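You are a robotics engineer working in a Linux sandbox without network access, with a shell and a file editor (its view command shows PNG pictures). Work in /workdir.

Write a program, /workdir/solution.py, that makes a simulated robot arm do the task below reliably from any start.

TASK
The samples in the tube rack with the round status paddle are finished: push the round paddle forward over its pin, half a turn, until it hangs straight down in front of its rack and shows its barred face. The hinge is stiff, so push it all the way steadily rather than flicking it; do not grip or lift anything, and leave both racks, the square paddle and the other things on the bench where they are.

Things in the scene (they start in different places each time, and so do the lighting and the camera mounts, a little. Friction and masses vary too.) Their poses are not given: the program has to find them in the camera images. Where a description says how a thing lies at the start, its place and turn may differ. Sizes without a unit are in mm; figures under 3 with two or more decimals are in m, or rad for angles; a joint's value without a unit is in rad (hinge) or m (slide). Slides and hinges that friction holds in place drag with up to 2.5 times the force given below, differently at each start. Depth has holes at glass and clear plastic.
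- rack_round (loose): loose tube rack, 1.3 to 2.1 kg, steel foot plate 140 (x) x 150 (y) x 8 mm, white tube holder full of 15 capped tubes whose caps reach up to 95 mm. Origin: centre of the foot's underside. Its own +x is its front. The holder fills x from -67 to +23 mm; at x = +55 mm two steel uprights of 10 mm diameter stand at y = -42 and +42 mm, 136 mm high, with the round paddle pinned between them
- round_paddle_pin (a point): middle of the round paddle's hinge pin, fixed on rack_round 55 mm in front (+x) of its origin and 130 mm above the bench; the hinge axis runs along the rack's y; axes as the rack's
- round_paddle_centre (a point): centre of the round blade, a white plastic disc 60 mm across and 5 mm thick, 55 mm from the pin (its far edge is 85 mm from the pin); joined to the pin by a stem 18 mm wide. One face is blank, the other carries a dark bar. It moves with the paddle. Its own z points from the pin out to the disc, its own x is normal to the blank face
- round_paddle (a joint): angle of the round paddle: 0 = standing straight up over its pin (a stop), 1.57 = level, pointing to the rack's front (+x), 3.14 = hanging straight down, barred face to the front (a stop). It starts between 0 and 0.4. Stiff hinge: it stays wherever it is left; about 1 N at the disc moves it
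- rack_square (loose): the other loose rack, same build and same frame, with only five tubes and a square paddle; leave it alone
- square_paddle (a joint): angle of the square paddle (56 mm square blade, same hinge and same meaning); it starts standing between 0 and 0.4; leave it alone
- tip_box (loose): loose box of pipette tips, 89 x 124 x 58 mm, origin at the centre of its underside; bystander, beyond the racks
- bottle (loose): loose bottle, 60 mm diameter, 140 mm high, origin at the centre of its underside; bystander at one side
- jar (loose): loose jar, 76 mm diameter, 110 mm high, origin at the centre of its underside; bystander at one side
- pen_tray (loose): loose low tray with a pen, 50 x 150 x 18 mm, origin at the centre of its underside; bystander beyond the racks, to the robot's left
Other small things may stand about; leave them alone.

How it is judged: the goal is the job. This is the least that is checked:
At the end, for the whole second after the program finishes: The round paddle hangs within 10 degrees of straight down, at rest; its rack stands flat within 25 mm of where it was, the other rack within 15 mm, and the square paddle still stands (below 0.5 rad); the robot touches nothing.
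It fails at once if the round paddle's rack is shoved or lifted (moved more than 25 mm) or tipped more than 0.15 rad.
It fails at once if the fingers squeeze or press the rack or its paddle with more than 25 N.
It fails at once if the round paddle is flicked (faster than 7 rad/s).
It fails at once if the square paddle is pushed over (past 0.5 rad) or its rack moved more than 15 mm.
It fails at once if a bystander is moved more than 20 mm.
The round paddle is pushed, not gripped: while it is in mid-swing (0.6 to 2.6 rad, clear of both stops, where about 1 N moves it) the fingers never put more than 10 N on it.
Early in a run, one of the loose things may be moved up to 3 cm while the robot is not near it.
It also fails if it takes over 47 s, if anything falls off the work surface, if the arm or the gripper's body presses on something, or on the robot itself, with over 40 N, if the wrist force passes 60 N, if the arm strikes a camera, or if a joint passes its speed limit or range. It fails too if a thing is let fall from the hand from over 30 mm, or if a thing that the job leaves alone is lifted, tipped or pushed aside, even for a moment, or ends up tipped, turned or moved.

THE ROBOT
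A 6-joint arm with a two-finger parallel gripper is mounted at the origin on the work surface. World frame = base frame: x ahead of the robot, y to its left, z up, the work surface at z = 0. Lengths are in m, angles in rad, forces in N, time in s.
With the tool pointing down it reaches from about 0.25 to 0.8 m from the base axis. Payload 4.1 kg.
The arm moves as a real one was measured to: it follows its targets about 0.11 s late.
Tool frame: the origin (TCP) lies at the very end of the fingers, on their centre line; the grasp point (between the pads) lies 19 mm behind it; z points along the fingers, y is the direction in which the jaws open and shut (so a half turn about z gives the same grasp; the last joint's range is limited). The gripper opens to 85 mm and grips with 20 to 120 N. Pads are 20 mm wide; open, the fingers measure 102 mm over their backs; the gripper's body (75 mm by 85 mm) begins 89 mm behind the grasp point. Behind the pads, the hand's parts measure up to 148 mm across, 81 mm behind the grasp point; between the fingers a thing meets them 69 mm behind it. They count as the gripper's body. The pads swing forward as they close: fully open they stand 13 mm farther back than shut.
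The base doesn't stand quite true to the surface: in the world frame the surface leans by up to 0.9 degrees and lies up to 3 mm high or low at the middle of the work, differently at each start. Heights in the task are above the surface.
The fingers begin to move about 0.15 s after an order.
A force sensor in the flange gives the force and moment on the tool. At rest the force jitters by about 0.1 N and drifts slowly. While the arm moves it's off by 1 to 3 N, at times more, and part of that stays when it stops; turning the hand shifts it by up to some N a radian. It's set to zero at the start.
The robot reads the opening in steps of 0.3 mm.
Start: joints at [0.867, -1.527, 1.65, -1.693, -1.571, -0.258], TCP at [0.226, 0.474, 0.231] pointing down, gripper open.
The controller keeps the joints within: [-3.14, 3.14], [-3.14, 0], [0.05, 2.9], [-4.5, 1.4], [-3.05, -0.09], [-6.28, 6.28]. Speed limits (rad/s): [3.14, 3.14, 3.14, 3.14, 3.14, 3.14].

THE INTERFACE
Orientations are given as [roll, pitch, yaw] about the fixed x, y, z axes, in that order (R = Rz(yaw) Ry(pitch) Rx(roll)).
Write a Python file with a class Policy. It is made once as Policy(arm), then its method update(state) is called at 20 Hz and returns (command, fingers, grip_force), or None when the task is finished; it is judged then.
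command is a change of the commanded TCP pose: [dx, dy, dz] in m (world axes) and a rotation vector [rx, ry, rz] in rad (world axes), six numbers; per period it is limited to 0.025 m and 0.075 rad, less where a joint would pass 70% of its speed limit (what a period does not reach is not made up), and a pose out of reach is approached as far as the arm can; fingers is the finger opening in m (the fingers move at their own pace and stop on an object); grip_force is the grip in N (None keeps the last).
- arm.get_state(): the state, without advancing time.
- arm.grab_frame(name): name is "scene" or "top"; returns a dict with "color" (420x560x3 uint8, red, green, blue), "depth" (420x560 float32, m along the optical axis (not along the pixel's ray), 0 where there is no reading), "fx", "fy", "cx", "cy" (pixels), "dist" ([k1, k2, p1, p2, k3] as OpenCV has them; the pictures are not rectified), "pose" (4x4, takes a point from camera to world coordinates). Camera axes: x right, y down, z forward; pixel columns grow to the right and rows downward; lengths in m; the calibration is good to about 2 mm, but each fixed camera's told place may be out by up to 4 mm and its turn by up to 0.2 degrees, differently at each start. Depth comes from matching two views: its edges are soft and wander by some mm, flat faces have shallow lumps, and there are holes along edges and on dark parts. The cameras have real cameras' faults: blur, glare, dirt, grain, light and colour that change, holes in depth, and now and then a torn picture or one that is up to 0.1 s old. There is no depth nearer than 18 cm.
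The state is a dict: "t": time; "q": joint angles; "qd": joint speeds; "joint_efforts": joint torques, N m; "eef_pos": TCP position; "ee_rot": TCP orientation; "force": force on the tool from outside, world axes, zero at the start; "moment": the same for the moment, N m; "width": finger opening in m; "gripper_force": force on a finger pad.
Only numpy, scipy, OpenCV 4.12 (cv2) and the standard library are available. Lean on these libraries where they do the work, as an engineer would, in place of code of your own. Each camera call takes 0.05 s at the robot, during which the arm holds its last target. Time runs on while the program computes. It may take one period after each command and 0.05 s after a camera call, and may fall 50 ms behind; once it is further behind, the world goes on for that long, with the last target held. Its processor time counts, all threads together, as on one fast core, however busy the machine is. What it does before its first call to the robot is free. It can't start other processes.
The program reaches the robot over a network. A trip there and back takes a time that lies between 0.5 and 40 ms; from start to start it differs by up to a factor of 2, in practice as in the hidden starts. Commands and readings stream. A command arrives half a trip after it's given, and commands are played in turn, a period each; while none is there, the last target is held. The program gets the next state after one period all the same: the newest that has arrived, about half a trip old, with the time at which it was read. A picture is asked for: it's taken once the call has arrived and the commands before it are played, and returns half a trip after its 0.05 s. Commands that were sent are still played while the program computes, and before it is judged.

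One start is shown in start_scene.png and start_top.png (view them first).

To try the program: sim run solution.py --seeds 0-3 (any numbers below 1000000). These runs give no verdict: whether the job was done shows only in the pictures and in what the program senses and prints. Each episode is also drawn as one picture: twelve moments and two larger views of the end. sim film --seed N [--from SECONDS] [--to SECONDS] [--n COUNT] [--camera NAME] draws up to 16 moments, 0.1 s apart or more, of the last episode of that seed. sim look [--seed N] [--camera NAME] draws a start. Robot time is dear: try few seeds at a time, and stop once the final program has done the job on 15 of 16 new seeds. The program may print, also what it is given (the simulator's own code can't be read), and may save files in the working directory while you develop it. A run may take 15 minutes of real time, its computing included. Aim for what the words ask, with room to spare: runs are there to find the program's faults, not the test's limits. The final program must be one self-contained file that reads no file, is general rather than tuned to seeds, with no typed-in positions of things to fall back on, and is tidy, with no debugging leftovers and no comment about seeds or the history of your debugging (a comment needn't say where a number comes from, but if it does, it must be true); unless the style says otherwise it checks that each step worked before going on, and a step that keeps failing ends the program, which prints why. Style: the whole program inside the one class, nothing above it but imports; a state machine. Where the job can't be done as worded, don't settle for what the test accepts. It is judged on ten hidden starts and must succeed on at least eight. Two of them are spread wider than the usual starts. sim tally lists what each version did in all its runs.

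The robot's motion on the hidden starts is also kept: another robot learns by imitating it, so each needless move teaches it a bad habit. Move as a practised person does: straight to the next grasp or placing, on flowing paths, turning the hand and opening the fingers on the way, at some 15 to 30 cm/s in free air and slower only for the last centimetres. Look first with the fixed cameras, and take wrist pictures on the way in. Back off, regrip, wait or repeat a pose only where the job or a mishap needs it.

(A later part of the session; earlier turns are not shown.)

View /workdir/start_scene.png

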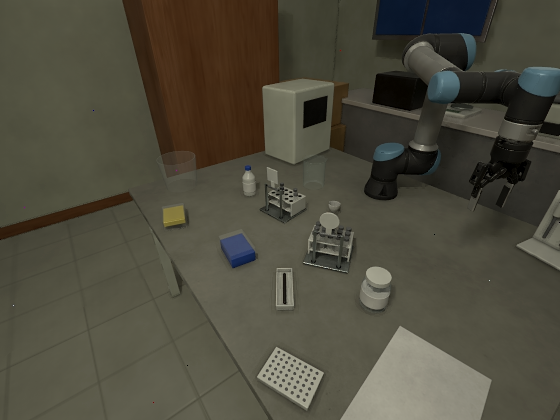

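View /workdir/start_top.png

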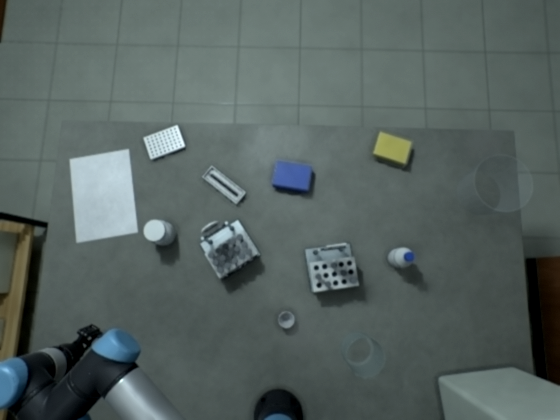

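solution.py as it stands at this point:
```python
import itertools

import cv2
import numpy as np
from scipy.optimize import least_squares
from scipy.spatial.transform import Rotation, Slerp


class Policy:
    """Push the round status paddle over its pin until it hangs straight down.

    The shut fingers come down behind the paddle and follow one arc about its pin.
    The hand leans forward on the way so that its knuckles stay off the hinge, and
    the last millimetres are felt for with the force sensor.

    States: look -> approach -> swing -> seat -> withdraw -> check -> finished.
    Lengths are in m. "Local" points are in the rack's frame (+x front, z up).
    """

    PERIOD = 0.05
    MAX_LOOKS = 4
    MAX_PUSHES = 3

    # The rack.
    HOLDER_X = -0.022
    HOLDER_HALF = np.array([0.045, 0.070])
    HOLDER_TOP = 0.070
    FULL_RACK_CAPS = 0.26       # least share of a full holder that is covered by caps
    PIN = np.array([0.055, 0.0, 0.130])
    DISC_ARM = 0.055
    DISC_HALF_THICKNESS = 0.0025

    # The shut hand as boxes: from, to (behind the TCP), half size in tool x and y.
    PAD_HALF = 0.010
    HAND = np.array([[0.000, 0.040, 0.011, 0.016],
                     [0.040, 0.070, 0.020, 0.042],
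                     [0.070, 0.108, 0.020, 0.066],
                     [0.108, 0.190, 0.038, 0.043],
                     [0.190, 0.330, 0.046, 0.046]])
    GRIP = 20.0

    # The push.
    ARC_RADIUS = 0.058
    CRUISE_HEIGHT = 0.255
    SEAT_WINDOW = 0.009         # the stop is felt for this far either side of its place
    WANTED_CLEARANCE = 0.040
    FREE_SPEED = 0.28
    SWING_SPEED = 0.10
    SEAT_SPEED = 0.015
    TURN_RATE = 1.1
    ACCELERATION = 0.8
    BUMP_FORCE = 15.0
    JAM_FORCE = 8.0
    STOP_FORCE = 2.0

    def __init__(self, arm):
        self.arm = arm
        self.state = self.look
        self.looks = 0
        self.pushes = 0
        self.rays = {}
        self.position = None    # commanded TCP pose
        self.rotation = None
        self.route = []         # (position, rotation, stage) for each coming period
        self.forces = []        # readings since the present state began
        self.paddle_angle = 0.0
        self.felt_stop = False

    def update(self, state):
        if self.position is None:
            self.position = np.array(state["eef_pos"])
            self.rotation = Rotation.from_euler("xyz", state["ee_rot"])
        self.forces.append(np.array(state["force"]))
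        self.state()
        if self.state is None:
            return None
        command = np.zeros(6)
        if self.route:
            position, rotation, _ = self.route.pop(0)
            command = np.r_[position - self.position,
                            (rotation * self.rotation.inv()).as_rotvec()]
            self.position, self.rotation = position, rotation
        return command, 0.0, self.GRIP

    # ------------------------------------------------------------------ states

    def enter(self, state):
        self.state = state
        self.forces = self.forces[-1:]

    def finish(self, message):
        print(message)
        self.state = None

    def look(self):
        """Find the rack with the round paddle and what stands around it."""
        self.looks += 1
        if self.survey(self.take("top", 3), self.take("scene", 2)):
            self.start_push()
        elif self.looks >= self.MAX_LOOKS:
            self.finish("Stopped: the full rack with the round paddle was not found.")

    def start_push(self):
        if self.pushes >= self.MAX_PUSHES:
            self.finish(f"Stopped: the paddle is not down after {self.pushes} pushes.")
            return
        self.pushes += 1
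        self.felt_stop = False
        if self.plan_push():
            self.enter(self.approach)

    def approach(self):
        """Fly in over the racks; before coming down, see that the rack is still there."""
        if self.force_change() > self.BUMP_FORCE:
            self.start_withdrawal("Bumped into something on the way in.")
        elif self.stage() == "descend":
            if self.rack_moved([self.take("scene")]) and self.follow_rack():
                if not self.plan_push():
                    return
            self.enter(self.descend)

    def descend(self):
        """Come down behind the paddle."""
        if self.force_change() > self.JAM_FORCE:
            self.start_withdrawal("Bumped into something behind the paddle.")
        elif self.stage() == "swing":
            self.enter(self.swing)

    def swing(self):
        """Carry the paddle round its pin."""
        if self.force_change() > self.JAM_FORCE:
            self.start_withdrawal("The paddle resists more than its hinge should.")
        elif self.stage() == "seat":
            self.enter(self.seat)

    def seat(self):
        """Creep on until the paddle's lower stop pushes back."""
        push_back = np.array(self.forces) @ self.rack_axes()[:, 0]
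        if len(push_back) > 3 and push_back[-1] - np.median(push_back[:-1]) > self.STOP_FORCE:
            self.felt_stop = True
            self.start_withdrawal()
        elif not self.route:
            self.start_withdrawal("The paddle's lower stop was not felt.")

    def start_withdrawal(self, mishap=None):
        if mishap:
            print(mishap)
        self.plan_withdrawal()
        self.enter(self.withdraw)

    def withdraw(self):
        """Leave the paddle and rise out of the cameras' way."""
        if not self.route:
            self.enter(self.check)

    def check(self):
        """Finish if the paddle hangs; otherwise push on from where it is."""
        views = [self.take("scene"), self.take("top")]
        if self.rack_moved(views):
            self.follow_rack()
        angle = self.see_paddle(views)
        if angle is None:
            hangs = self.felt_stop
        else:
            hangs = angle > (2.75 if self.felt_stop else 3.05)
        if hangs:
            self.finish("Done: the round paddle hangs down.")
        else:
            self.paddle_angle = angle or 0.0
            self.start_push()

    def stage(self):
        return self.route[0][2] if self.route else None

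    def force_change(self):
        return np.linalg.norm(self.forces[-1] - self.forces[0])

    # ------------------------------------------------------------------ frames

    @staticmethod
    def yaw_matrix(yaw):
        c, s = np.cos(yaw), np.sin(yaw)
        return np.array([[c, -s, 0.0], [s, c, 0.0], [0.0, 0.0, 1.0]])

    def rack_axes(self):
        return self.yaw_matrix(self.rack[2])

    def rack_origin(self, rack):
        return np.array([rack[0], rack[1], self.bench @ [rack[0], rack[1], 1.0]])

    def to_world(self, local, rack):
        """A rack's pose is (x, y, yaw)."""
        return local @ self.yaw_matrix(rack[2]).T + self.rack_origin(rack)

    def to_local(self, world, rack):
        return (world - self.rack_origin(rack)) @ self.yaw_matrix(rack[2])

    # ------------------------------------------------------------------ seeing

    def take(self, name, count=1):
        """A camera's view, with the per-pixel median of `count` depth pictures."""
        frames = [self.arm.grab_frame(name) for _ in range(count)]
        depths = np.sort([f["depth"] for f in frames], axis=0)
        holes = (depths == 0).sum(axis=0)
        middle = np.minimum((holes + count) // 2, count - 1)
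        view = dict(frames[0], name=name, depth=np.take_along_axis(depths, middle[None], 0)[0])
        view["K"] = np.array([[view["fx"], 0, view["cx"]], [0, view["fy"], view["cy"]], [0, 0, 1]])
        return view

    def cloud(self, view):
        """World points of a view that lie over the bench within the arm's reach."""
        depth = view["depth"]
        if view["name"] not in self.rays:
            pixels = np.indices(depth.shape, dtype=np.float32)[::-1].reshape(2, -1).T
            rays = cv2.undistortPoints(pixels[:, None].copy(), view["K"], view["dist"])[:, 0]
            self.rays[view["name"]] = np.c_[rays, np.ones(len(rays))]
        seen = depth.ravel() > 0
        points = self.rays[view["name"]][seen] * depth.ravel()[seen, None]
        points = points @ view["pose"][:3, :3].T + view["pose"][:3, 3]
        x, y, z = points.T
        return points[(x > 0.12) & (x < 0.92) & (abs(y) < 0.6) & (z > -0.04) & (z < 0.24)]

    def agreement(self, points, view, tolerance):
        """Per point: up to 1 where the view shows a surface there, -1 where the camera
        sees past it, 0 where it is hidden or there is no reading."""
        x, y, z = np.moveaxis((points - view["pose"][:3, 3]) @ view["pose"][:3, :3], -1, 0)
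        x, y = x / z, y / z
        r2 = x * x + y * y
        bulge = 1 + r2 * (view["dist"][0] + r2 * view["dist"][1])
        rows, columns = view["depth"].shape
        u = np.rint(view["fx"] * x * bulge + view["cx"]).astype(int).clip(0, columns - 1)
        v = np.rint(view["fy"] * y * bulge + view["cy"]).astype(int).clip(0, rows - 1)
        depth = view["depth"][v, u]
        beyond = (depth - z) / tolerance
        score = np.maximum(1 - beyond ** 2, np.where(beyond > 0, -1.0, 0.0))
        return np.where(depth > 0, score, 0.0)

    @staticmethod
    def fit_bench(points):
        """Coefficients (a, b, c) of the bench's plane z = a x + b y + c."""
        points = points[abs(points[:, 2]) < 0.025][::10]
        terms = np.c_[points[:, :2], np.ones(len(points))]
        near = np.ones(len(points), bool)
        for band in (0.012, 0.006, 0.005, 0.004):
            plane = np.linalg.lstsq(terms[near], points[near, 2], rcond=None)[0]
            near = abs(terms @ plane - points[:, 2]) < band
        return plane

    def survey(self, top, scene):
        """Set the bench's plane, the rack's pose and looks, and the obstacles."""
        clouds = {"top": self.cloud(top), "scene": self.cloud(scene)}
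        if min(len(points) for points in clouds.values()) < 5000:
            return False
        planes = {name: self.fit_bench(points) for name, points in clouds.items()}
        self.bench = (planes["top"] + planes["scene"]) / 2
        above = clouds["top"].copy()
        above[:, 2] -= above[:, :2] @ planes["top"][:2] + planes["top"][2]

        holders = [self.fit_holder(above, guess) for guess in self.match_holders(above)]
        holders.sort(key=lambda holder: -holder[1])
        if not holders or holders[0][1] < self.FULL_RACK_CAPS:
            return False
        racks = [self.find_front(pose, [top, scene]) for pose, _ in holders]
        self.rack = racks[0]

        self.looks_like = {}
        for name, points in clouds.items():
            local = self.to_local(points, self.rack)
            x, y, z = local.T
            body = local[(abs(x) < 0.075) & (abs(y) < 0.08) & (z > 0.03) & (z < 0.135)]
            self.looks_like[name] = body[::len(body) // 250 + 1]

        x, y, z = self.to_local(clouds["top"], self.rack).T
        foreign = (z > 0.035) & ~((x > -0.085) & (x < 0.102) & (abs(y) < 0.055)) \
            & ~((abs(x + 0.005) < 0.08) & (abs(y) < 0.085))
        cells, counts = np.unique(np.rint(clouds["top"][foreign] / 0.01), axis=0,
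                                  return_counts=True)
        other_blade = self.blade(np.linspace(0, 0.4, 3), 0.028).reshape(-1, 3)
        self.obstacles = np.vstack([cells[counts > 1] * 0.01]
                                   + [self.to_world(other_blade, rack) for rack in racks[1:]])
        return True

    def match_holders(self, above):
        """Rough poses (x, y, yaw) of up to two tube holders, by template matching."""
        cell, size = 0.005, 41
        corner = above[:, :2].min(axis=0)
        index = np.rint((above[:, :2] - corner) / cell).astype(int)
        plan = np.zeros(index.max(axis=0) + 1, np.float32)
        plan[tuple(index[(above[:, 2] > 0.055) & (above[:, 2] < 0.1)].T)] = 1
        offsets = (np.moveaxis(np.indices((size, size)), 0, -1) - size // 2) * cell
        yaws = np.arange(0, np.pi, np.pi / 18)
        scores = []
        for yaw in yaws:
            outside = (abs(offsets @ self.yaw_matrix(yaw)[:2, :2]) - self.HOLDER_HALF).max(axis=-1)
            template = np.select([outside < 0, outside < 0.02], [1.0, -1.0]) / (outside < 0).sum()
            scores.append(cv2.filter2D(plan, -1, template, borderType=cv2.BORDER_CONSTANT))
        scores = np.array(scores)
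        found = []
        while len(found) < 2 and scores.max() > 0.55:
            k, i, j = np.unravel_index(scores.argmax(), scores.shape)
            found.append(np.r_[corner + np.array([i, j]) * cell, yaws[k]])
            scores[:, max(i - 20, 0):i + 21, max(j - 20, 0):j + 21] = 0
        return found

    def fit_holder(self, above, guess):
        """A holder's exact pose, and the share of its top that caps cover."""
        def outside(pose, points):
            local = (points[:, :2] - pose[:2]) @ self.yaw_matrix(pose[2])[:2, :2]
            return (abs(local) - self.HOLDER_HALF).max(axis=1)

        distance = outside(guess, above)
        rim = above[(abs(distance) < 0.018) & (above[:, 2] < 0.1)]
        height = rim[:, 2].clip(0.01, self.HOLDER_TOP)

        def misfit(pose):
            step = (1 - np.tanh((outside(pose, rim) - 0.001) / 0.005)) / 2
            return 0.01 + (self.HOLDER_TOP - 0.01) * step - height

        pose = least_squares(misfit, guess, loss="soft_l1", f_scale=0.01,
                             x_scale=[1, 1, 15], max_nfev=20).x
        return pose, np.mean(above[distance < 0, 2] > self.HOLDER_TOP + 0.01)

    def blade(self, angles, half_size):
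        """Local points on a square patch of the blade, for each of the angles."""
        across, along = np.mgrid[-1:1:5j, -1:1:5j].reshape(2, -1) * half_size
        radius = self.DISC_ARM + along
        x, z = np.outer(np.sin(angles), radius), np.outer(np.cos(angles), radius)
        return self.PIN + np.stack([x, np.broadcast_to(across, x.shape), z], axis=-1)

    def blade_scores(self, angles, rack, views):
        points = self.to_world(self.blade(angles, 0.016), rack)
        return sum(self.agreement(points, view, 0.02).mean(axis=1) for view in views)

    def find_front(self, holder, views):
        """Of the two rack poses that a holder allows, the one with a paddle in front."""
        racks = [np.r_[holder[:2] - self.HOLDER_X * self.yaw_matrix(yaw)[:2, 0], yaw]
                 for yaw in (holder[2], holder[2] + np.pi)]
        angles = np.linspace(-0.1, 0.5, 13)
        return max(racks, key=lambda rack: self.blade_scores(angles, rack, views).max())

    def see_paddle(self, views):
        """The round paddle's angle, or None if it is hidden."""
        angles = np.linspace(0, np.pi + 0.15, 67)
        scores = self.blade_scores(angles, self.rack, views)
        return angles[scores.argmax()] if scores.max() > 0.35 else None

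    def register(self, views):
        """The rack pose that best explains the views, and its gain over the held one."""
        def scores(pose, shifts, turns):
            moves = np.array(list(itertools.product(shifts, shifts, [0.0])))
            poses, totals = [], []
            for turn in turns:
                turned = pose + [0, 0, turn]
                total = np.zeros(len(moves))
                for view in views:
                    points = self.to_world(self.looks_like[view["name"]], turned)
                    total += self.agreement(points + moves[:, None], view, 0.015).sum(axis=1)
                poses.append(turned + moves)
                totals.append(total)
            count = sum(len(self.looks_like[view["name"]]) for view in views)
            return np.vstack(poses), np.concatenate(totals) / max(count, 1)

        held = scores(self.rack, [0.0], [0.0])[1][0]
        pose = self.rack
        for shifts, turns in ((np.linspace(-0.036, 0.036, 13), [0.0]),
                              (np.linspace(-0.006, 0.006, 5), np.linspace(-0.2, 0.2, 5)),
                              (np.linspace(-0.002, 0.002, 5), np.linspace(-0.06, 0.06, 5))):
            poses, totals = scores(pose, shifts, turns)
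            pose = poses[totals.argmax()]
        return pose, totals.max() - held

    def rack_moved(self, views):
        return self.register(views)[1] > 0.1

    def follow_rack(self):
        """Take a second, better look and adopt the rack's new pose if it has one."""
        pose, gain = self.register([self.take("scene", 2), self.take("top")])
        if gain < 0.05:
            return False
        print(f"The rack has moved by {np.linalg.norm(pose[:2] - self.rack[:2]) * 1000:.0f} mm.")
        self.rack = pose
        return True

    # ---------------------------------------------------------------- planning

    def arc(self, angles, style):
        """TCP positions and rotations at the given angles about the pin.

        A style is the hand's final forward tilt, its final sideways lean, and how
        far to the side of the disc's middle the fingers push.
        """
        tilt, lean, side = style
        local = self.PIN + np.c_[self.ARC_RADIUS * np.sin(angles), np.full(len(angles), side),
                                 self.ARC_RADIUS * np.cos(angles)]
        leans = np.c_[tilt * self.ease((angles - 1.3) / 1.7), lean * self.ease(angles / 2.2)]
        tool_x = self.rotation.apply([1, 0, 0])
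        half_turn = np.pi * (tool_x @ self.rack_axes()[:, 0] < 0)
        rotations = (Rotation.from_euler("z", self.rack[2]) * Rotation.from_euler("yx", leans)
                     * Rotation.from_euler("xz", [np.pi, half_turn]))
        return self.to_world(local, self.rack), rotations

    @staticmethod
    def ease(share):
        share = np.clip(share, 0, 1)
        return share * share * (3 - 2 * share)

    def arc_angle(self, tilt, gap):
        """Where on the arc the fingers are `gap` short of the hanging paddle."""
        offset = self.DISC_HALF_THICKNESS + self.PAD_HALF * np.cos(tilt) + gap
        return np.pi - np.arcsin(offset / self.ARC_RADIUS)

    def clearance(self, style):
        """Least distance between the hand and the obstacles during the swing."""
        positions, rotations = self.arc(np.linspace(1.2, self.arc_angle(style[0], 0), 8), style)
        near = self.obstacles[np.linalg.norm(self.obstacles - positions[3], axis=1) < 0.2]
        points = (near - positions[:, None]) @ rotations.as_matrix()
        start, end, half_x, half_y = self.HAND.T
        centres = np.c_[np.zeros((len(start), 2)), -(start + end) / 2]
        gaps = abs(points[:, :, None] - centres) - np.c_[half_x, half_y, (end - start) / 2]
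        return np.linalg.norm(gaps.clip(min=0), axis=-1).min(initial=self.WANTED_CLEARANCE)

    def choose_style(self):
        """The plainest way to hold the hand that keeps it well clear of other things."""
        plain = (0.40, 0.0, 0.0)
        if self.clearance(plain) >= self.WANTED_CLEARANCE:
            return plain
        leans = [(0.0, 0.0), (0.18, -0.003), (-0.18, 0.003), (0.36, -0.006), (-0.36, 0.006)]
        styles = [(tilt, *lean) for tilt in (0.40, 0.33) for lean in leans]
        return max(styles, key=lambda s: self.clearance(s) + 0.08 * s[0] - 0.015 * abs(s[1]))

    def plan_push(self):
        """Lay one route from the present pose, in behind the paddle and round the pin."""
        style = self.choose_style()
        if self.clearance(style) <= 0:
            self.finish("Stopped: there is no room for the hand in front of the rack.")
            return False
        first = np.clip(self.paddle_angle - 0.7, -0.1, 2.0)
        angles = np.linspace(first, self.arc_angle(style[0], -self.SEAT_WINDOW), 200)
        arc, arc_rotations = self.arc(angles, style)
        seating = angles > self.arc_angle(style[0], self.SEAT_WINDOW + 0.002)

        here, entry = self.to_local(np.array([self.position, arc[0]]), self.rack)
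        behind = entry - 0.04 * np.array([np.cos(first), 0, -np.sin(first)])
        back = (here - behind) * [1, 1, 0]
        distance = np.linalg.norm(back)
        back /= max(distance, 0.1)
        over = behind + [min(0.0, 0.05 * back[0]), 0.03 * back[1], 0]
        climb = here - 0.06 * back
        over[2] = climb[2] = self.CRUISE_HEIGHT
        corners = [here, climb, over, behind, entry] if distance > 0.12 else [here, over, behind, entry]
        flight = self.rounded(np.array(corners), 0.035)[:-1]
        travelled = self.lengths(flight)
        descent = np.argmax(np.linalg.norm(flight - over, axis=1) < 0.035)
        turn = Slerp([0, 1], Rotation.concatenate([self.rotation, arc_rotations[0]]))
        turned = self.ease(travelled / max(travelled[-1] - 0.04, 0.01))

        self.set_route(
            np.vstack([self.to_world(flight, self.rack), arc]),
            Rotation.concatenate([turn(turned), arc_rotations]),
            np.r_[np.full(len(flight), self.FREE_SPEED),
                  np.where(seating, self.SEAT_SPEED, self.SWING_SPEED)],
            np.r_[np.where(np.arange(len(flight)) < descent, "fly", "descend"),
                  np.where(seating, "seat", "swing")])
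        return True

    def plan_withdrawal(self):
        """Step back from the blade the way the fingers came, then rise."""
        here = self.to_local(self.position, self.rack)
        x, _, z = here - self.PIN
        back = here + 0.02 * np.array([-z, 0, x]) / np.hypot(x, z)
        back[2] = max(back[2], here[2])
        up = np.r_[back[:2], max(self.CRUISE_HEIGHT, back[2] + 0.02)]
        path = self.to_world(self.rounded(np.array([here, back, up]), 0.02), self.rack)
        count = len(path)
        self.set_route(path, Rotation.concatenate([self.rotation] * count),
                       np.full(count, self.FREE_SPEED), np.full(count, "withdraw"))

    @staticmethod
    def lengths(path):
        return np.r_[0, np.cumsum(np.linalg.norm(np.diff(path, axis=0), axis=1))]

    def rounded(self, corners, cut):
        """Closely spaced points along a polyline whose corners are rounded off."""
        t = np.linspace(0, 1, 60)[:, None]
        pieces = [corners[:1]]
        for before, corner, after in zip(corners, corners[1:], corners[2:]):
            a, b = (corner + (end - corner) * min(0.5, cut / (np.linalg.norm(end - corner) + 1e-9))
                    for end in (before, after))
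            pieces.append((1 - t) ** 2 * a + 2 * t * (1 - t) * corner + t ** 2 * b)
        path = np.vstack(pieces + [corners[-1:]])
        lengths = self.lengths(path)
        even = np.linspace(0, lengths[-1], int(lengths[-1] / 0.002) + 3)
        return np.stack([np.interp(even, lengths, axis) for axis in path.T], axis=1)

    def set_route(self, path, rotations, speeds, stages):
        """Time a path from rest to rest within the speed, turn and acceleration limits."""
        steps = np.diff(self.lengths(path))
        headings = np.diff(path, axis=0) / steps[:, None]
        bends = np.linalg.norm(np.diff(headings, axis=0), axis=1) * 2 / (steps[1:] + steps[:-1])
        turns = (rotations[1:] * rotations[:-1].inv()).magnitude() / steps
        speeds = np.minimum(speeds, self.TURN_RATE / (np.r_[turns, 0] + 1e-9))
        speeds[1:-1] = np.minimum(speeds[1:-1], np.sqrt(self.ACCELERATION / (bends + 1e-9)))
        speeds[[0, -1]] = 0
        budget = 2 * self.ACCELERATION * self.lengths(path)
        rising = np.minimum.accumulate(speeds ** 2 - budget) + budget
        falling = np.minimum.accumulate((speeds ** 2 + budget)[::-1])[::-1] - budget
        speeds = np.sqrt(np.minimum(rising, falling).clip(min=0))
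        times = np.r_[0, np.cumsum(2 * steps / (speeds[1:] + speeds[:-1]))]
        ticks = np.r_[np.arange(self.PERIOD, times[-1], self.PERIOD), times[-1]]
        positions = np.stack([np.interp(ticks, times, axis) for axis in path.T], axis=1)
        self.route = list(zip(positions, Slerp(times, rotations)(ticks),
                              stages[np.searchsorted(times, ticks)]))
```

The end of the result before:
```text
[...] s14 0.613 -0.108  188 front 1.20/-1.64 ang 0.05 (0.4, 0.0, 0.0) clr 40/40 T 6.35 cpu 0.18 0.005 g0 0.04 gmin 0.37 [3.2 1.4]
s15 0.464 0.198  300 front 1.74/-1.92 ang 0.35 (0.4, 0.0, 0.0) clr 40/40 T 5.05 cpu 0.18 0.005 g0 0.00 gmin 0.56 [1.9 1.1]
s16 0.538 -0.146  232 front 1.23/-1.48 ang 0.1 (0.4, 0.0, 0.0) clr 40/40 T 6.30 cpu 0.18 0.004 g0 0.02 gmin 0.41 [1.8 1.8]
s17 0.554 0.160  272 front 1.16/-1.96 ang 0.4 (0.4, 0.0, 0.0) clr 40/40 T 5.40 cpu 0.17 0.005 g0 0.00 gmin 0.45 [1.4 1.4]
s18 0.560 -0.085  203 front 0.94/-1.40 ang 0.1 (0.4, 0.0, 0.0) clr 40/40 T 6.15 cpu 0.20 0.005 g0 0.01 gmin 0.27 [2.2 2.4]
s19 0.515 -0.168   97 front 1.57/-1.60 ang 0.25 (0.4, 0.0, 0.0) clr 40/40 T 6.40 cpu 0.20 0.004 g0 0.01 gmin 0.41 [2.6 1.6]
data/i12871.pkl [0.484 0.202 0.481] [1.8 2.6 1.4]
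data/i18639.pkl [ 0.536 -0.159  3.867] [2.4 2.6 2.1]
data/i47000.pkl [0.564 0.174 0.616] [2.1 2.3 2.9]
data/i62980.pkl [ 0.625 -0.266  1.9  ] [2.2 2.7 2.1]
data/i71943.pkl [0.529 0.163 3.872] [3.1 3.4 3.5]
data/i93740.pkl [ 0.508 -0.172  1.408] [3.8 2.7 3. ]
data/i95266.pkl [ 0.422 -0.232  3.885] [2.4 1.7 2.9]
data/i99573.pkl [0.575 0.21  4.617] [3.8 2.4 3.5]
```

```bash
cd /workdir; mkdir -p logs; cat > tail_log.py <<'E'

import pickle
_P=Policy
class Policy(_P):
    def update(self,st):
        if not hasattr(self,'log'): self.log=[]; self.views=[]
        name=self.state.__name__; pos=self.position
        r=_P.update(self,st)
        self.log.append((name,st,pos))
        if r is None:
            k=int(abs(self.views[0][1]['pose'][0,3])*1e7)%100000
            pickle.dump((self.log,self.rack,self.bench,self.views),open('/workdir/logs/k%05d.pkl'%k,'wb'))
            print('KEY k%05d'%k,'rack',self.rack.round(3),'felt',self.felt_stop)
        return r
    def take(self,n,c=1):
        v=_P.take(self,n,c); self.views.append((self.state.__name__,v)); return v
    def see_paddle(self,v):
        a=_P.see_paddle(self,v); print('angle',a,self.blade_scores(np.linspace(0,3.3,12),self.rack,v).round(1)); return a
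    def register(self,v):
        p,g=_P.register(self,v); print('reg',self.state.__name__,len(v),((p-self.rack)*[1e3,1e3,57]).round(1),round(g,2)); return p,g
    def choose_style(self):
        s=_P.choose_style(self); print('style',s,round(self.clearance(s),3)); return s
E
cat > go.sh <<'E'
cat solution.py tail_log.py $2 > dev.py; sim run dev.py --seeds $1 > run.log; cat run.log
python3 - <<'P'
import re,os
for s,k in re.findall(r'seed (\d+): .*?KEY (k\d+)',open('run.log').read(),re.S): os.rename(f'logs/{k}.pkl',f'logs/s{s}.pkl')
P
E
cat > pl.py <<'E'
import pickle,sys,numpy as np
from solution import Policy
for s in sys.argv[2:]:
    log,rack,bench,_=pickle.load(open(f'logs/s{s}.pkl','rb')); p=Policy(None); p.rack=rack;p.bench=bench
    print('seed',s); w=0
    for i,(n,st,pos) in enumerate(log):
        w+=n=='withdraw'
        if pos is None: continue
        if sys.argv[1]=='all' or n=='seat' or (n=='withdraw' and w<9) or (n=='swing' and i%3==0):
            print('%-8s %.2f'%(n,st['t']),((p.to_local(st['eef_pos'],rack)-p.PIN)*1e3).round(1),((p.to_local(pos,rack)-p.PIN)*1e3).round(1),(st['force']@p.rack_axes()).round(2),round(st['width'],3))
E
bash go.sh 1-2; python3 pl.py all 2; python3 pl.py s 1
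```

```text
seed 1: ran (9.05 s, 0.14 s of it while the program computed)
  peaks (forces smoothed over 0.04 s; joint_speed as a share of its limit): {'wrist_N': 5.47, 'joint_speed': 0.28}
  printed:
    style (0.4, 0.0, 0.0) 0.04
    reg approach 1 [0. 2. 0.] 0.0
    reg check 2 [1. 1. 0.] 0.0
    angle 3.0921021897358663 [-1.1 -1.7 -1.2 -1.  -0.7 -0.8 -1.  -1.  -1.  -0.9  0.1  0.2]
    Done: the round paddle hangs down.
    KEY k53041 rack [ 0.498 -0.111  1.383] felt True
seed 2: ran (8.28 s, 0.13 s of it while the program computed)
  peaks (forces smoothed over 0.04 s; joint_speed as a share of its limit): {'wrist_N': 4.01, 'joint_speed': 0.22}
  printed:
    style (0.4, 0.0, 0.0) 0.04
    reg approach 1 [1. 2. 0.] 0.01
    reg check 2 [0. 1. 0.] 0.0
    angle 3.2417200376263113 [-1.8 -1.9 -1.3 -1.1 -1.4 -1.5 -1.6 -1.7 -1.9 -2.  -0.3  0.3]
    Done: the round paddle hangs down.
    KEY k57778 rack [0.448 0.165 0.142] felt True
seed 1 drawn, picture: /workdir/pics/film_30_1.png
seed 2 drawn, picture: /workdir/pics/film_30_2.png
2 run
seed 2
approach 0.46 [-230.8  336.4  102. ] [-230.2  335.3  102.5] [-0.03  0.25 -0.16] 0.085
approach 0.51 [-230.6  336.   102.1] [-229.   333.1  103.4] [-0.47  0.11  0.04] 0.085
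approach 0.56 [-230.   334.9  102.6] [-226.7  329.   105.2] [-0.53  0.45 -0.29] 0.085
approach 0.61 [-228.8  332.7  103.5] [-223.6  323.3  107.7] [ 0.02  0.72 -1.48] 0.081
approach 0.66 [-226.8  329.   105.1] [-219.5  315.9  110.9] [-1.2   1.21 -0.7 ] 0.073
approach 0.71 [-223.9  323.7  107.4] [-214.6  306.9  114.8] [-0.16  1.06  0.1 ] 0.066
approach 0.76 [-220.   316.8  110.4] [-208.7  296.   118.7] [-0.84  0.82 -0.38] 0.058
approach 0.81 [-215.2  308.2  114. ] [-202.2  284.   121.8] [-0.6   0.84  0.99] 0.051
approach 0.86 [-209.6  298.   117.5] [-195.8  271.8  123.9] [ 0.35  0.22 -0.14] 0.043
approach 0.91 [-203.4  286.8  120.6] [-189.3  259.4  124.9] [ 0.96 -0.62 -0.22] 0.036
approach 0.96 [-197.   274.9  122.8] [-182.9  246.9  125. ] [-0.54  0.21  1.44] 0.028
approach 1.01 [-190.6  262.7  124.1] [-176.5  234.5  125. ] [-0.31 -0.07  0.89] 0.021
approach 1.06 [-184.2  250.3  124.7] [-170.1  222.   125. ] [-0.93 -0.51  0.83] 0.013
approach 1.11 [-177.9  237.9  124.9] [-163.7  209.6  125. ] [-0.67 -0.59  1.08] 0.006
approach 1.16 [-171.5  225.4  125. ] [-157.4  197.1  125. ] [-0.7  -0.33  0.5 ] 0.0
approach 1.21 [-165.1  213.   125. ] [-151.   184.7  125. ] [-1.54 -0.31  0.  ] 0.0
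approach 1.26 [-158.7  200.5  125.1] [-144.6  172.2  125. ] [-0.89 -1.15 -0.41] 0.0
approach 1.31 [-152.3  188.1  125.1] [-138.2  159.7  125. ] [-0.93 -0.98 -0.22] 0.0
approach 1.36 [-145.9  175.6  125.1] [-131.8  147.3  125. ] [-0.86 -1.24 -1.42] 0.0
approach 1.41 [-139.6  163.2  125. ] [-125.4  134.8  125. ] [-0.54 -1.65 -1.24] 0.0
approach 1.46 [-133.2  150.8  125.1] [-119.   122.4  125. ] [ 0.1  -0.26 -1.06] 0.0
approach 1.51 [-126.8  138.3  125.1] [-112.6  109.9  125. ] [-0.71 -0.75 -1.07] 0.0
approach 1.56 [-120.4  125.9  125.1] [-106.2   97.5  125. ] [-0.85  0.38 -0.83] 0.0
approach 1.61 [-114.   113.4  125. ] [-99.8  85.  125. ] [-0.08 -0.86 -0.24] 0.0
approach 1.66 [-107.6  101.   125. ] [-93.4  72.5 125. ] [-1.8  -1.04 -0.69] 0.0
approach 1.71 [-101.2   88.5  125. ] [-87.2  60.4 125. ] [-0.71 -0.72 -1.26] 0.0
descend  1.82 [-90.   66.3 124.9] [-81.7  49.7 124.5] [-0.51 -0.6  -1.59] 0.0
descend  1.87 [-86.6  59.6 124.8] [-76.6  40.6 122.2] [-1.6  -0.64  0.06] 0.0
descend  1.92 [-82.3  51.6 124. ] [-72.1  32.8 118.3] [-1.82 -0.32  1.58] 0.0
descend  1.97 [-77.6  43.3 122. ] [-67.8  26.1 112.7] [-1.01 -0.54  1.43] 0.0
descend  2.02 [-73.1  35.5 118.4] [-63.7  20.4 105.3] [-1.69 -0.73  0.88] 0.0
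descend  2.07 [-68.7  28.6 113.2] [-59.9  15.6  95.9] [-0.86 -1.79  0.51] 0.0
descend  2.12 [-64.5  22.6 106.2] [-55.9  11.3  84.4] [-1.42 -0.88  0.91] 0.0
descend  2.17 [-60.5  17.4  97.3] [-51.6   7.4  73.9] [-1.67 -1.62  1.04] 0.0
descend  2.22 [-56.5  12.8  87.1] [-46.6   4.3  65.8] [-1.66 -0.61 -0.06] 0.0
descend  2.27 [-52.3   8.9  77.4] [-41.1   2.2  60.2] [-0.91 -1.57 -0.71] 0.0
descend  2.32 [-47.6   5.7  69.2] [-35.5   0.8  57. ] [-1.61 -1.42 -0.59] 0.0
descend  2.37 [-42.4   3.3  63.1] [-29.4   0.1  55.6] [-1.72 -0.85 -1.03] 0.0
descend  2.42 [-36.9   1.7  59.2] [-22.3  -0.   56.1] [-2.52 -1.02 -0.68] 0.0
descend  2.47 [-30.8   0.7  57.2] [-14.1  -0.   56.9] [-2.15 -1.42 -1.52] 0.0
swing    2.52 [-23.8   0.3  56.8] [-7.5 -0.  57.5] [-1.77 -0.7  -0.75] 0.0
swing    2.57 [-16.5   0.1  57. ] [-2.4 -0.  57.9] [-1.36 -1.37  0.25] 0.0
swing    2.62 [-9.9  0.  57.4] [ 2.6  0.  57.9] [-1.25 -1.26  0.22] 0.0
swing    2.67 [-4.2 -0.  57.7] [ 7.6 -0.  57.5] [-2.68 -0.9  -0.01] 0.0
swing    2.72 [ 1.1 -0.  57.7] [12.5  0.  56.6] [-1.34 -1.2   0.4 ] 0.0
swing    2.77 [ 6.1 -0.  57.3] [17.3  0.  55.3] [-2.73 -0.5  -0.67] 0.0
swing    2.82 [11.  -0.  56.6] [22.   0.  53.6] [-3.84 -1.53 -0.5 ] 0.0
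swing    2.87 [15.9 -0.  55.4] [26.6 -0.  51.5] [-3.19 -0.73 -0.08] 0.0
swing    2.92 [20.6 -0.  53.8] [30.9 -0.  49.1] [-2.16 -0.79 -0.13] 0.0
swing    2.97 [25.2 -0.  51.9] [35.   0.  46.2] [-2.71 -1.51  0.47] 0.0
swing    3.02 [29.6  0.  49.5] [38.9 -0.  43. ] [-2.57 -1.47  0.61] 0.0
swing    3.07 [33.7 -0.  46.8] [42.4 -0.  39.5] [-2.74 -1.06  0.6 ] 0.0
swing    3.12 [37.6 -0.  43.7] [45.7 -0.  35.7] [-2.04 -0.75  0.68] 0.0
swing    3.17 [41.3 -0.  40.3] [48.6  0.  31.7] [-2.2  -0.81  0.67] 0.0
swing    3.22 [44.6 -0.  36.6] [51.1  0.  27.4] [-2.39 -2.07  0.61] 0.0
swing    3.27 [47.6 -0.  32.6] [53.3  0.  22.9] [-2.34 -1.47  1.11] 0.0
swing    3.32 [50.2 -0.  28.4] [55.1  0.  18.2] [-1.92 -1.47  1.35] 0.0
swing    3.37 [52.5 -0.  23.9] [56.4  0.  13.4] [-1.7  -0.93  0.95] 0.0
swing    3.42 [54.3 -0.  19.3] [57.4 -0.   8.5] [-1.81 -1.35  0.6 ] 0.0
swing    3.47 [55.7 -0.  14.6] [57.9  0.   3.5] [-2.86 -1.3   1.58] 0.0
swing    3.52 [56.7  0.   9.7] [58.   0.  -1.5] [-1.4  -0.95  1.34] 0.0
swing    3.57 [57.3  0.   4.8] [57.6 -0.  -6.5] [-2.17 -0.27  1.27] 0.0
swing    3.62 [57.5  0.  -0.1] [ 56.9   0.  -11.4] [-2.49 -1.56  1.51] 0.0
swing    3.67 [57.3  0.1 -5.1] [ 55.7  -0.  -16.3] [-2.15 -1.68  1.74] 0.0
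swing    3.72 [ 56.7   0.1 -10. ] [ 54.1   0.  -21. ] [-2.54 -1.26  1.15] 0.0
swing    3.77 [ 55.7   0.1 -14.8] [ 52.   -0.  -25.6] [-1.86  0.03  1.7 ] 0.0
swing    3.82 [ 54.2   0.1 -19.6] [ 49.7   0.  -30. ] [-1.79  0.12  1.88] 0.0
swing    3.87 [ 52.4   0.1 -24.2] [ 46.9   0.  -34.1] [-1.13 -0.76  1.79] 0.0
swing    3.92 [ 50.1   0.1 -28.7] [ 43.8  -0.  -38.1] [-0.98 -0.09  2.  ] 0.0
swing    3.97 [ 47.5   0.1 -32.9] [ 40.3  -0.  -41.7] [ 0.14 -0.35  0.88] 0.0
swing    4.02 [ 44.5   0.1 -36.9] [ 36.6  -0.  -45. ] [-0.29 -0.51 -0.08] 0.0
swing    4.07 [ 41.2   0.1 -40.6] [ 32.6   0.  -48. ] [ 1.25 -0.18  0.75] 0.0
swing    4.12 [ 37.6   0.1 -44. ] [ 28.3  -0.  -50.6] [-0.31 -0.39  1.2 ] 0.0
swing    4.17 [ 33.7   0.1 -47.1] [ 24.7   0.  -52.5] [-0.91  0.48  0.58] 0.0
seat     4.22 [ 29.8   0.1 -49.7] [ 22.8   0.  -53.3] [ 0.82  0.23 -0.22] 0.0
seat     4.27 [ 26.5   0.1 -51.6] [ 22.   -0.  -53.7] [ 1.09 -0.39 -0.31] 0.0
seat     4.32 [ 24.3   0.1 -52.8] [ 21.3  -0.  -53.9] [ 0.47 -0.08  0.39] 0.0
seat     4.37 [ 22.9   0.1 -53.4] [ 20.6  -0.  -54.2] [ 0.62 -0.33  0.76] 0.0
seat     4.42 [ 21.9   0.1 -53.8] [ 19.9   0.  -54.5] [ 1.07 -0.04  1.  ] 0.0
seat     4.47 [ 21.    0.1 -54.1] [ 19.2  -0.  -54.7] [0.9  0.51 0.33] 0.0
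seat     4.52 [ 20.3   0.1 -54.4] [ 18.5   0.  -55. ] [0.36 0.39 0.75] 0.0
seat     4.57 [ 19.6   0.1 -54.6] [ 17.8   0.  -55.2] [0.92 0.31 0.69] 0.0
seat     4.62 [ 18.8   0.1 -54.9] [ 17.1   0.  -55.4] [ 1.03 -0.15  0.45] 0.0
seat     4.67 [ 18.1   0.1 -55.1] [ 16.4   0.  -55.6] [ 0.74 -0.16  0.16] 0.0
seat     4.72 [ 17.4   0.1 -55.4] [ 15.6   0.  -55.9] [ 1.24 -0.61  0.34] 0.0
seat     4.77 [ 16.7   0.1 -55.6] [ 14.9   0.  -56. ] [ 1.09 -0.04 -0.52] 0.0
seat     4.82 [ 16.    0.1 -55.8] [ 14.2  -0.  -56.2] [ 1.39  0.01 -0.22] 0.0
seat     4.87 [ 15.2   0.1 -56. ] [ 13.5   0.  -56.4] [ 1.05 -0.31 -0.2 ] 0.0
seat     4.92 [ 14.5   0.1 -56.2] [ 12.7   0.  -56.6] [ 0.87 -0.47 -0.27] 0.0
seat     4.97 [ 13.8   0.1 -56.4] [ 12.    0.  -56.7] [ 0.6  -0.44 -0.21] 0.0
seat     5.02 [ 13.1   0.1 -56.5] [ 11.3  -0.  -56.9] [ 0.73  0.77 -0.86] 0.0
seat     5.07 [ 12.3   0.1 -56.7] [ 10.5  -0.  -57. ] [ 0.24 -0.19 -0.62] 0.0
seat     5.12 [ 11.6   0.1 -56.8] [  9.8  -0.  -57.2] [ 0.4  -0.46 -0.58] 0.0
seat     5.17 [ 10.9   0.1 -57. ] [  9.   -0.  -57.3] [ 0.6  -0.36 -0.34] 0.0
seat     5.22 [ 10.1   0.1 -57.1] [  8.3  -0.  -57.4] [-0.21 -0.31 -0.09] 0.0
seat     5.27 [  9.4   0.1 -57.2] [  7.6   0.  -57.5] [ 0.45 -0.36 -0.1 ] 0.0
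seat     5.32 [  8.6   0.1 -57.3] [  6.8   0.  -57.6] [ 0.58  0.28 -0.29] 0.0
seat     5.37 [  7.9   0.1 -57.5] [  6.1   0.  -57.7] [-0.19  0.58  0.24] 0.0
seat     5.42 [  7.2   0.1 -57.5] [  5.3   0.  -57.8] [-0.33  0.7   0.69] 0.0
seat     5.47 [  6.4   0.1 -57.6] [  4.6   0.  -57.8] [ 0.06 -0.01  0.27] 0.0
seat     5.52 [  5.7   0.1 -57.7] [  3.8  -0.  -57.9] [-0.18  0.27  0.56] 0.0
seat     5.57 [  4.9   0.1 -57.8] [  3.4   0.  -57.9] [0.15 0.3  0.5 ] 0.0
seat     5.62 [  4.2   0.1 -57.8] [  3.   -0.  -57.9] [0.06 0.02 0.48] 0.0
seat     5.67 [  3.8   0.1 -57.8] [  2.7   0.  -57.9] [2.82 0.13 0.51] 0.0
withdraw 5.72 [  3.7   0.1 -57.8] [  4.1  -0.  -57.9] [ 3.35 -0.18  0.46] 0.0
withdraw 5.77 [  3.7   0.1 -57.8] [  6.7   0.  -57.7] [ 0.87 -0.81  0.57] 0.0
withdraw 5.82 [  4.6   0.1 -57.7] [ 11.6  -0.  -57.5] [-1.91 -1.25  0.18] 0.0
withdraw 5.87 [  7.1   0.1 -57.7] [ 15.9  -0.  -56.6] [-2.16 -2.   -0.03] 0.0
withdraw 5.92 [ 10.8   0.  -57.3] [ 19.1   0.  -54. ] [-2.05 -0.79 -0.33] 0.0
withdraw 5.97 [ 14.5   0.  -56.1] [ 21.4   0.  -48.9] [-1.37 -0.57 -0.75] 0.0
withdraw 6.02 [ 17.6  -0.  -53.5] [ 22.5   0.  -41.5] [-1.05 -0.82 -1.9 ] 0.0
withdraw 6.07 [ 19.9  -0.  -49. ] [ 22.7  -0.  -31.9] [-1.43 -0.99 -1.1 ] 0.0
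withdraw 6.12 [ 21.4  -0.  -42.3] [ 22.7  -0.  -20.4] [-1.31 -1.28 -1.33] 0.0
withdraw 6.17 [ 22.1  -0.  -33.4] [22.7 -0.  -6.9] [-1.04 -1.24 -1.41] 0.0
withdraw 6.22 [ 22.4  -0.  -22.4] [22.7 -0.   7.1] [-0.33 -1.36 -1.16] 0.0
withdraw 6.27 [22.7 -0.  -9.9] [22.7 -0.  21.1] [-1.43 -2.59 -1.28] 0.0
withdraw 6.32 [22.8 -0.   3.6] [22.7 -0.  35.1] [-0.87 -0.79 -0.49] 0.0
withdraw 6.37 [23.  -0.  17.4] [22.7 -0.  49.1] [-0.96  0.3  -0.62] 0.0
withdraw 6.42 [23.  -0.  31.4] [22.7 -0.  63.1] [-1.33 -0.66 -0.97] 0.0
withdraw 6.47 [23.  -0.  45.3] [22.7 -0.  77.1] [-0.77 -0.42 -0.33] 0.0
withdraw 6.52 [23.1 -0.  59.3] [22.7 -0.  89.9] [-1.19 -1.45 -0.57] 0.0
withdraw 6.57 [23.1 -0.  73. ] [ 22.7  -0.  100.8] [-0.23 -0.72 -0.67] 0.0
withdraw 6.62 [23.1 -0.  85.7] [ 22.7  -0.  109.6] [-1.48 -1.99 -0.5 ] 0.0
withdraw 6.67 [23.1 -0.  96.8] [ 22.7  -0.  116.4] [-1.63 -1.54 -0.32] 0.0
withdraw 6.72 [ 23.1  -0.  106.1] [ 22.7  -0.  121.3] [-0.07 -0.33 -0.76] 0.0
withdraw 6.77 [ 23.   -0.  113.5] [ 22.7  -0.  123.7] [ 0.18 -0.99  0.12] 0.0
withdraw 6.82 [ 23.   -0.  118.7] [ 22.7  -0.  125. ] [-0.32 -0.58  1.23] 0.0
check    6.87 [ 22.9  -0.  122. ] [ 22.7  -0.  125. ] [-0.88 -0.65  0.88] 0.0
seed 1
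swing    3.63 [-11.4   0.   57.2] [ 1.4 -0.  58. ] [ 1.14 -1.02 -0.73] 0.0
swing    3.78 [ 4.8 -0.1 57.5] [16.2 -0.  55.7] [-0.57 -0.74 -0.59] 0.0
swing    3.93 [19.3 -0.1 54.3] [29.9 -0.  49.7] [-0.56 -0.71 -0.23] 0.0
swing    4.08 [32.6 -0.1 47.5] [41.6 -0.  40.4] [-0.1  -0.77 -0.09] 0.0
swing    4.23 [43.6 -0.1 37.5] [50.6 -0.  28.4] [-0.67 -1.15  0.65] 0.0
swing    4.38 [51.8 -0.1 25.1] [56.1 -0.  14.5] [ 0.71 -0.37  1.25] 0.0
swing    4.53 [56.4 -0.1 11. ] [58.  -0.  -0.3] [ 0.33 -0.63  1.41] 0.0
swing    4.68 [57.2 -0.2 -3.8] [ 56.    0.  -15.1] [ 0.19 -0.66  1.78] -0.0
swing    4.83 [ 54.4  -0.1 -18.5] [ 50.3  -0.  -28.9] [ 1.49 -0.84  3.21] -0.0
swing    4.98 [ 47.9  -0.1 -31.9] [ 41.2   0.  -40.8] [ 1.15 -0.17  3.56] -0.0
swing    5.13 [ 38.3  -0.1 -43.1] [ 29.4  -0.  -50. ] [ 3.82 -1.58  2.78] -0.0
seat     5.23 [ 30.6  -0.  -49. ] [ 23.1  -0.  -53.2] [ 5.44 -0.71  2.02] -0.0
seat     5.28 [ 27.2   0.  -51.2] [ 22.2  -0.  -53.6] [ 3.75 -0.78  1.25] -0.0
seat     5.33 [ 24.8  -0.  -52.4] [ 21.5   0.  -53.9] [ 4.17 -0.5   1.82] -0.0
seat     5.38 [ 23.2   0.  -53.2] [ 20.8   0.  -54.1] [ 3.87 -0.75  2.25] -0.0
seat     5.43 [ 22.1  -0.  -53.7] [ 20.1   0.  -54.4] [ 3.35 -0.72  2.31] -0.0
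seat     5.48 [ 21.2  -0.1 -54. ] [ 19.4  -0.  -54.7] [ 4.28 -0.38  2.23] -0.0
seat     5.53 [ 20.4  -0.1 -54.2] [ 18.7   0.  -54.9] [ 4.53 -1.04  2.64] -0.0
seat     5.58 [ 19.7  -0.1 -54.5] [ 18.    0.  -55.1] [ 4.11 -0.35  2.58] -0.0
seat     5.63 [ 19.   -0.1 -54.7] [ 17.3   0.  -55.4] [ 4.28 -0.35  2.5 ] -0.0
seat     5.68 [ 18.3  -0.1 -55. ] [ 16.5  -0.  -55.6] [ 4.5  -0.27  2.31] -0.0
seat     5.73 [ 17.5  -0.1 -55.2] [ 15.8  -0.  -55.8] [ 4.59 -0.33  2.83] -0.0
seat     5.78 [ 16.8  -0.1 -55.4] [ 15.1  -0.  -56. ] [ 3.89 -0.94  2.3 ] -0.0
seat     5.83 [ 16.1  -0.1 -55.6] [ 14.4   0.  -56.2] [ 4.24 -0.82  2.32] -0.0
seat     5.88 [ 15.4  -0.1 -55.8] [ 13.6  -0.  -56.4] [ 4.52 -0.26  2.02] -0.0
seat     5.93 [ 14.7  -0.1 -56. ] [ 12.9   0.  -56.5] [ 4.82 -0.36  2.16] -0.0
seat     5.98 [ 13.9  -0.1 -56.2] [ 12.2  -0.  -56.7] [4.05 0.59 2.19] -0.0
seat     6.03 [ 13.2  -0.1 -56.4] [ 11.4  -0.  -56.9] [ 4.07 -0.53  2.68] -0.0
seat     6.08 [ 12.5  -0.1 -56.5] [ 10.7   0.  -57. ] [ 4.5  -1.28  2.67] -0.0
seat     6.13 [ 11.8  -0.1 -56.7] [ 10.   -0.  -57.1] [ 4.94 -0.73  1.78] -0.0
seat     6.18 [ 11.   -0.1 -56.8] [  9.2   0.  -57.3] [ 4.36 -0.37  1.87] -0.0
seat     6.23 [ 10.3  -0.1 -57. ] [  8.5  -0.  -57.4] [ 5.04 -0.29  1.89] -0.0
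seat     6.28 [  9.6  -0.1 -57.1] [  7.7   0.  -57.5] [4.92 0.1  1.37] -0.0
seat     6.33 [  8.8  -0.1 -57.2] [  7.   -0.  -57.6] [5.16 0.18 1.72] -0.0
seat     6.38 [  8.1  -0.1 -57.3] [  6.3   0.  -57.7] [ 4.51 -0.06  1.87] -0.0
seat     6.43 [  7.4  -0.1 -57.4] [  5.5   0.  -57.7] [ 8.21 -0.4   3.76] -0.0
withdraw 6.48 [  6.9  -0.2 -57.5] [  6.9   0.  -57.6] [ 7.33 -1.03  3.8 ] -0.0
withdraw 6.53 [  6.8  -0.2 -57.5] [  9.5  -0.  -57.4] [ 5.81 -1.18  3.07] -0.0
withdraw 6.58 [  7.6  -0.1 -57.4] [ 14.4   0.  -56.9] [ 2.19 -0.99  0.57] 0.0
withdraw 6.63 [ 10.    0.  -57.3] [ 18.7  -0.  -55.8] [ 2.4  -1.46  0.52] 0.0
withdraw 6.68 [ 13.6   0.  -56.8] [ 21.9  -0.  -52.9] [ 1.96 -0.14 -0.08] 0.0
withdraw 6.73 [ 17.3   0.1 -55.5] [ 24.1   0.  -47.7] [ 2.04 -0.75 -0.21] 0.0
withdraw 6.78 [ 20.5   0.2 -52.7] [ 25.3  -0.  -40. ] [ 3.4  -0.57 -0.9 ] 0.0
withdraw 6.83 [ 22.9   0.2 -47.9] [ 25.4   0.  -30.3] [ 3.65 -0.23 -1.87] 0.0
```

View /workdir/pics/film_30_2.png

```bash
cd /workdir; sed -i 's/SEAT_WINDOW = 0.009 /SEAT_WINDOW = 0.014 /' solution.py; bash go.sh 4-5; bash go.sh 9-10; cat > st.py <<'E'
import pickle,sys,numpy as np
from solution import Policy
for s in sys.argv[1:]:
    log,rack,bench,views=pickle.load(open(f'logs/s{s}.pkl','rb')); p=Policy(None); p.rack=rack;p.bench=bench
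    i=[k for k,l in enumerate(log) if l[0]=='seat']
    if not i: print(s,'no seat'); continue
    i0=i[0]; i=[k for k in i if all(l[0]=='seat' for l in log[i0:k])]
    F=np.array([l[1]['force']@p.rack_axes() for l in log]); X=np.array([p.to_local(l[1]['eef_pos'],rack)-p.PIN for l in log])*1e3
    e=i[-1]; base=np.median(F[i,0]); dev=F[i[3:-2],0]-base
    sw=[k for k,l in enumerate(log) if l[0]=='swing']; de=[k for k,l in enumerate(log) if l[0]=='descend']
    p.rack=rack; vs=[v for n,v in views if n=='look']; p.rays={}
    print('%4s yaw %3.0f x %.1f min %.1f n%d noise %.1f'%(s,np.degrees(rack[2])%360,X[e,0],X[e:e+5,0].min(),len(i),dev.max() if len(dev) else 0),(F[e-2:e+4,0]-base).round(1),'swingF %.1f descF %.1f'%(np.linalg.norm(F[sw]-F[sw[0]-1],axis=1).max(),np.linalg.norm(F[de]-F[de[0]-1],axis=1).max()),'T %.1f'%log[-1][1]['t'], 'q3 %.2f'%max(l[1]['q'][2] for l in log))
E
python3 st.py 1 2 4 5 9 10; sim film --seed 4 --from 2.4 --to 6.4 --n 4
```

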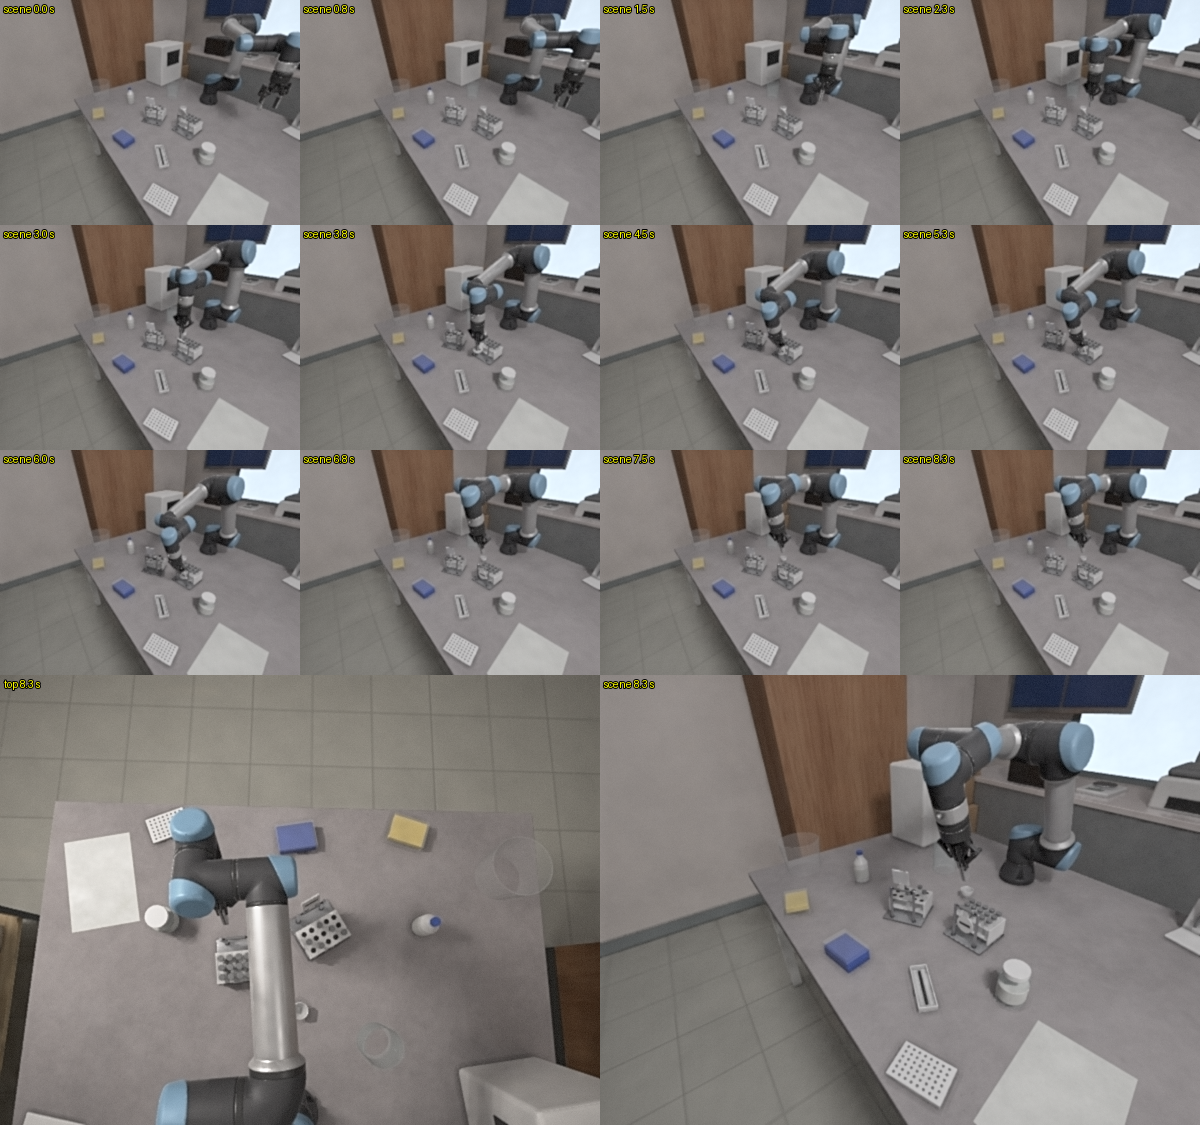

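```text
seed 4: ran (8.07 s, 0.12 s of it while the program computed)
  peaks (forces smoothed over 0.04 s; joint_speed as a share of its limit): {'wrist_N': 6.24, 'joint_speed': 0.5}
  printed:
    style (0.4, 0.0, 0.0) 0.04
    reg approach 1 [1. 1. 0.] 0.01
    reg check 2 [1. 1. 0.] 0.0
    angle 3.0921021897358663 [-1.1 -1.8 -1.5 -1.3 -1.3 -1.3 -1.5 -1.6 -1.9 -2.  -0.6 -0.6]
    Done: the round paddle hangs down.
    KEY k13994 rack [0.522 0.219 5.708] felt True
seed 5: ran (9.43 s, 0.12 s of it while the program computed)
  peaks (forces smoothed over 0.04 s; joint_speed as a share of its limit): {'wrist_N': 10.47, 'joint_speed': 0.26}
  printed:
    style (0.4, 0.0, 0.0) 0.04
    reg approach 1 [ 0.   0.  -1.7] 0.0
    reg check 2 [ 0.   0.  -1.7] 0.01
    angle 3.0921021897358663 [-1.5 -1.2 -0.8 -0.4 -0.7 -0.6 -0.7 -0.8 -0.8 -0.   0.7  0.3]
    Done: the round paddle hangs down.
    KEY k87344 rack [ 0.46  -0.251  1.152] felt True
seed 4 drawn, picture: /workdir/pics/film_32_4.png
seed 5 drawn, picture: /workdir/pics/film_32_5.png
2 run
seed 9: ran (9.17 s, 0.14 s of it while the program computed)
  peaks (forces smoothed over 0.04 s; joint_speed as a share of its limit): {'wrist_N': 9.17, 'joint_speed': 0.23}
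  printed:
    style (0.4, 0.0, 0.0) 0.04
    reg approach 1 [2. 2. 0.] 0.02
    reg check 2 [1. 1. 0.] 0.0
    angle None [-1.2 -1.9 -1.9 -1.9 -1.8 -1.8 -1.4 -1.3 -1.2 -0.8  0.3 -0.4]
    Done: the round paddle hangs down.
    KEY k04145 rack [ 0.584 -0.215  3.799] felt True
seed 10: ran (8.35 s, 0.12 s of it while the program computed)
  peaks (forces smoothed over 0.04 s; joint_speed as a share of its limit): {'wrist_N': 5.99, 'joint_speed': 0.22}
  printed:
    style (0.4, 0.0, 0.0) 0.04
    reg approach 1 [2. 0. 0.] 0.0
    reg check 2 [-2.  0.  0.] 0.0
    angle 3.141974805699348 [-0.9 -0.8 -0.6 -0.8 -0.5 -0.8 -0.7 -0.8 -1.  -0.6  0.7  0.6]
    Done: the round paddle hangs down.
    KEY k81888 rack [0.468 0.125 0.473] felt True
seed 9 drawn, picture: /workdir/pics/film_34_9.png
seed 10 drawn, picture: /workdir/pics/film_34_10.png
2 run
   1 yaw  79 x 7.4 min 6.8 n25 noise 0.7 [ 0.7  0.   3.7  2.8  1.3 -2.3] swingF 5.3 descF 2.5 T 7.6 q3 1.95
   2 yaw   8 x 3.8 min 3.7 n30 noise 0.8 [-0.5 -0.5  2.2  2.7  0.3 -2.5] swingF 4.3 descF 3.1 T 6.9 q3 1.82
   4 yaw 327 x 12.5 min 12.3 n25 noise 0.6 [-0.3  0.   2.7  5.8  3.2 -1.9] swingF 2.8 descF 2.4 T 6.7 q3 1.65
   5 yaw  66 x 12.1 min 11.5 n26 noise 1.1 [-0.3  1.3  7.   6.4  4.2 -1.7] swingF 5.1 descF 3.0 T 8.0 q3 1.95
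   9 yaw 218 x 15.6 min 15.2 n20 noise 0.6 [ 0.  -0.7  5.   4.9  2.4 -2.4] swingF 4.4 descF 2.9 T 7.8 q3 1.92
  10 yaw  27 x 9.0 min 8.6 n29 noise 1.4 [ 0.1  0.   2.8  2.8  0.7 -2.1] swingF 4.5 descF 2.5 T 6.9 q3 1.79
picture: /workdir/pics/part_0_4.png
```

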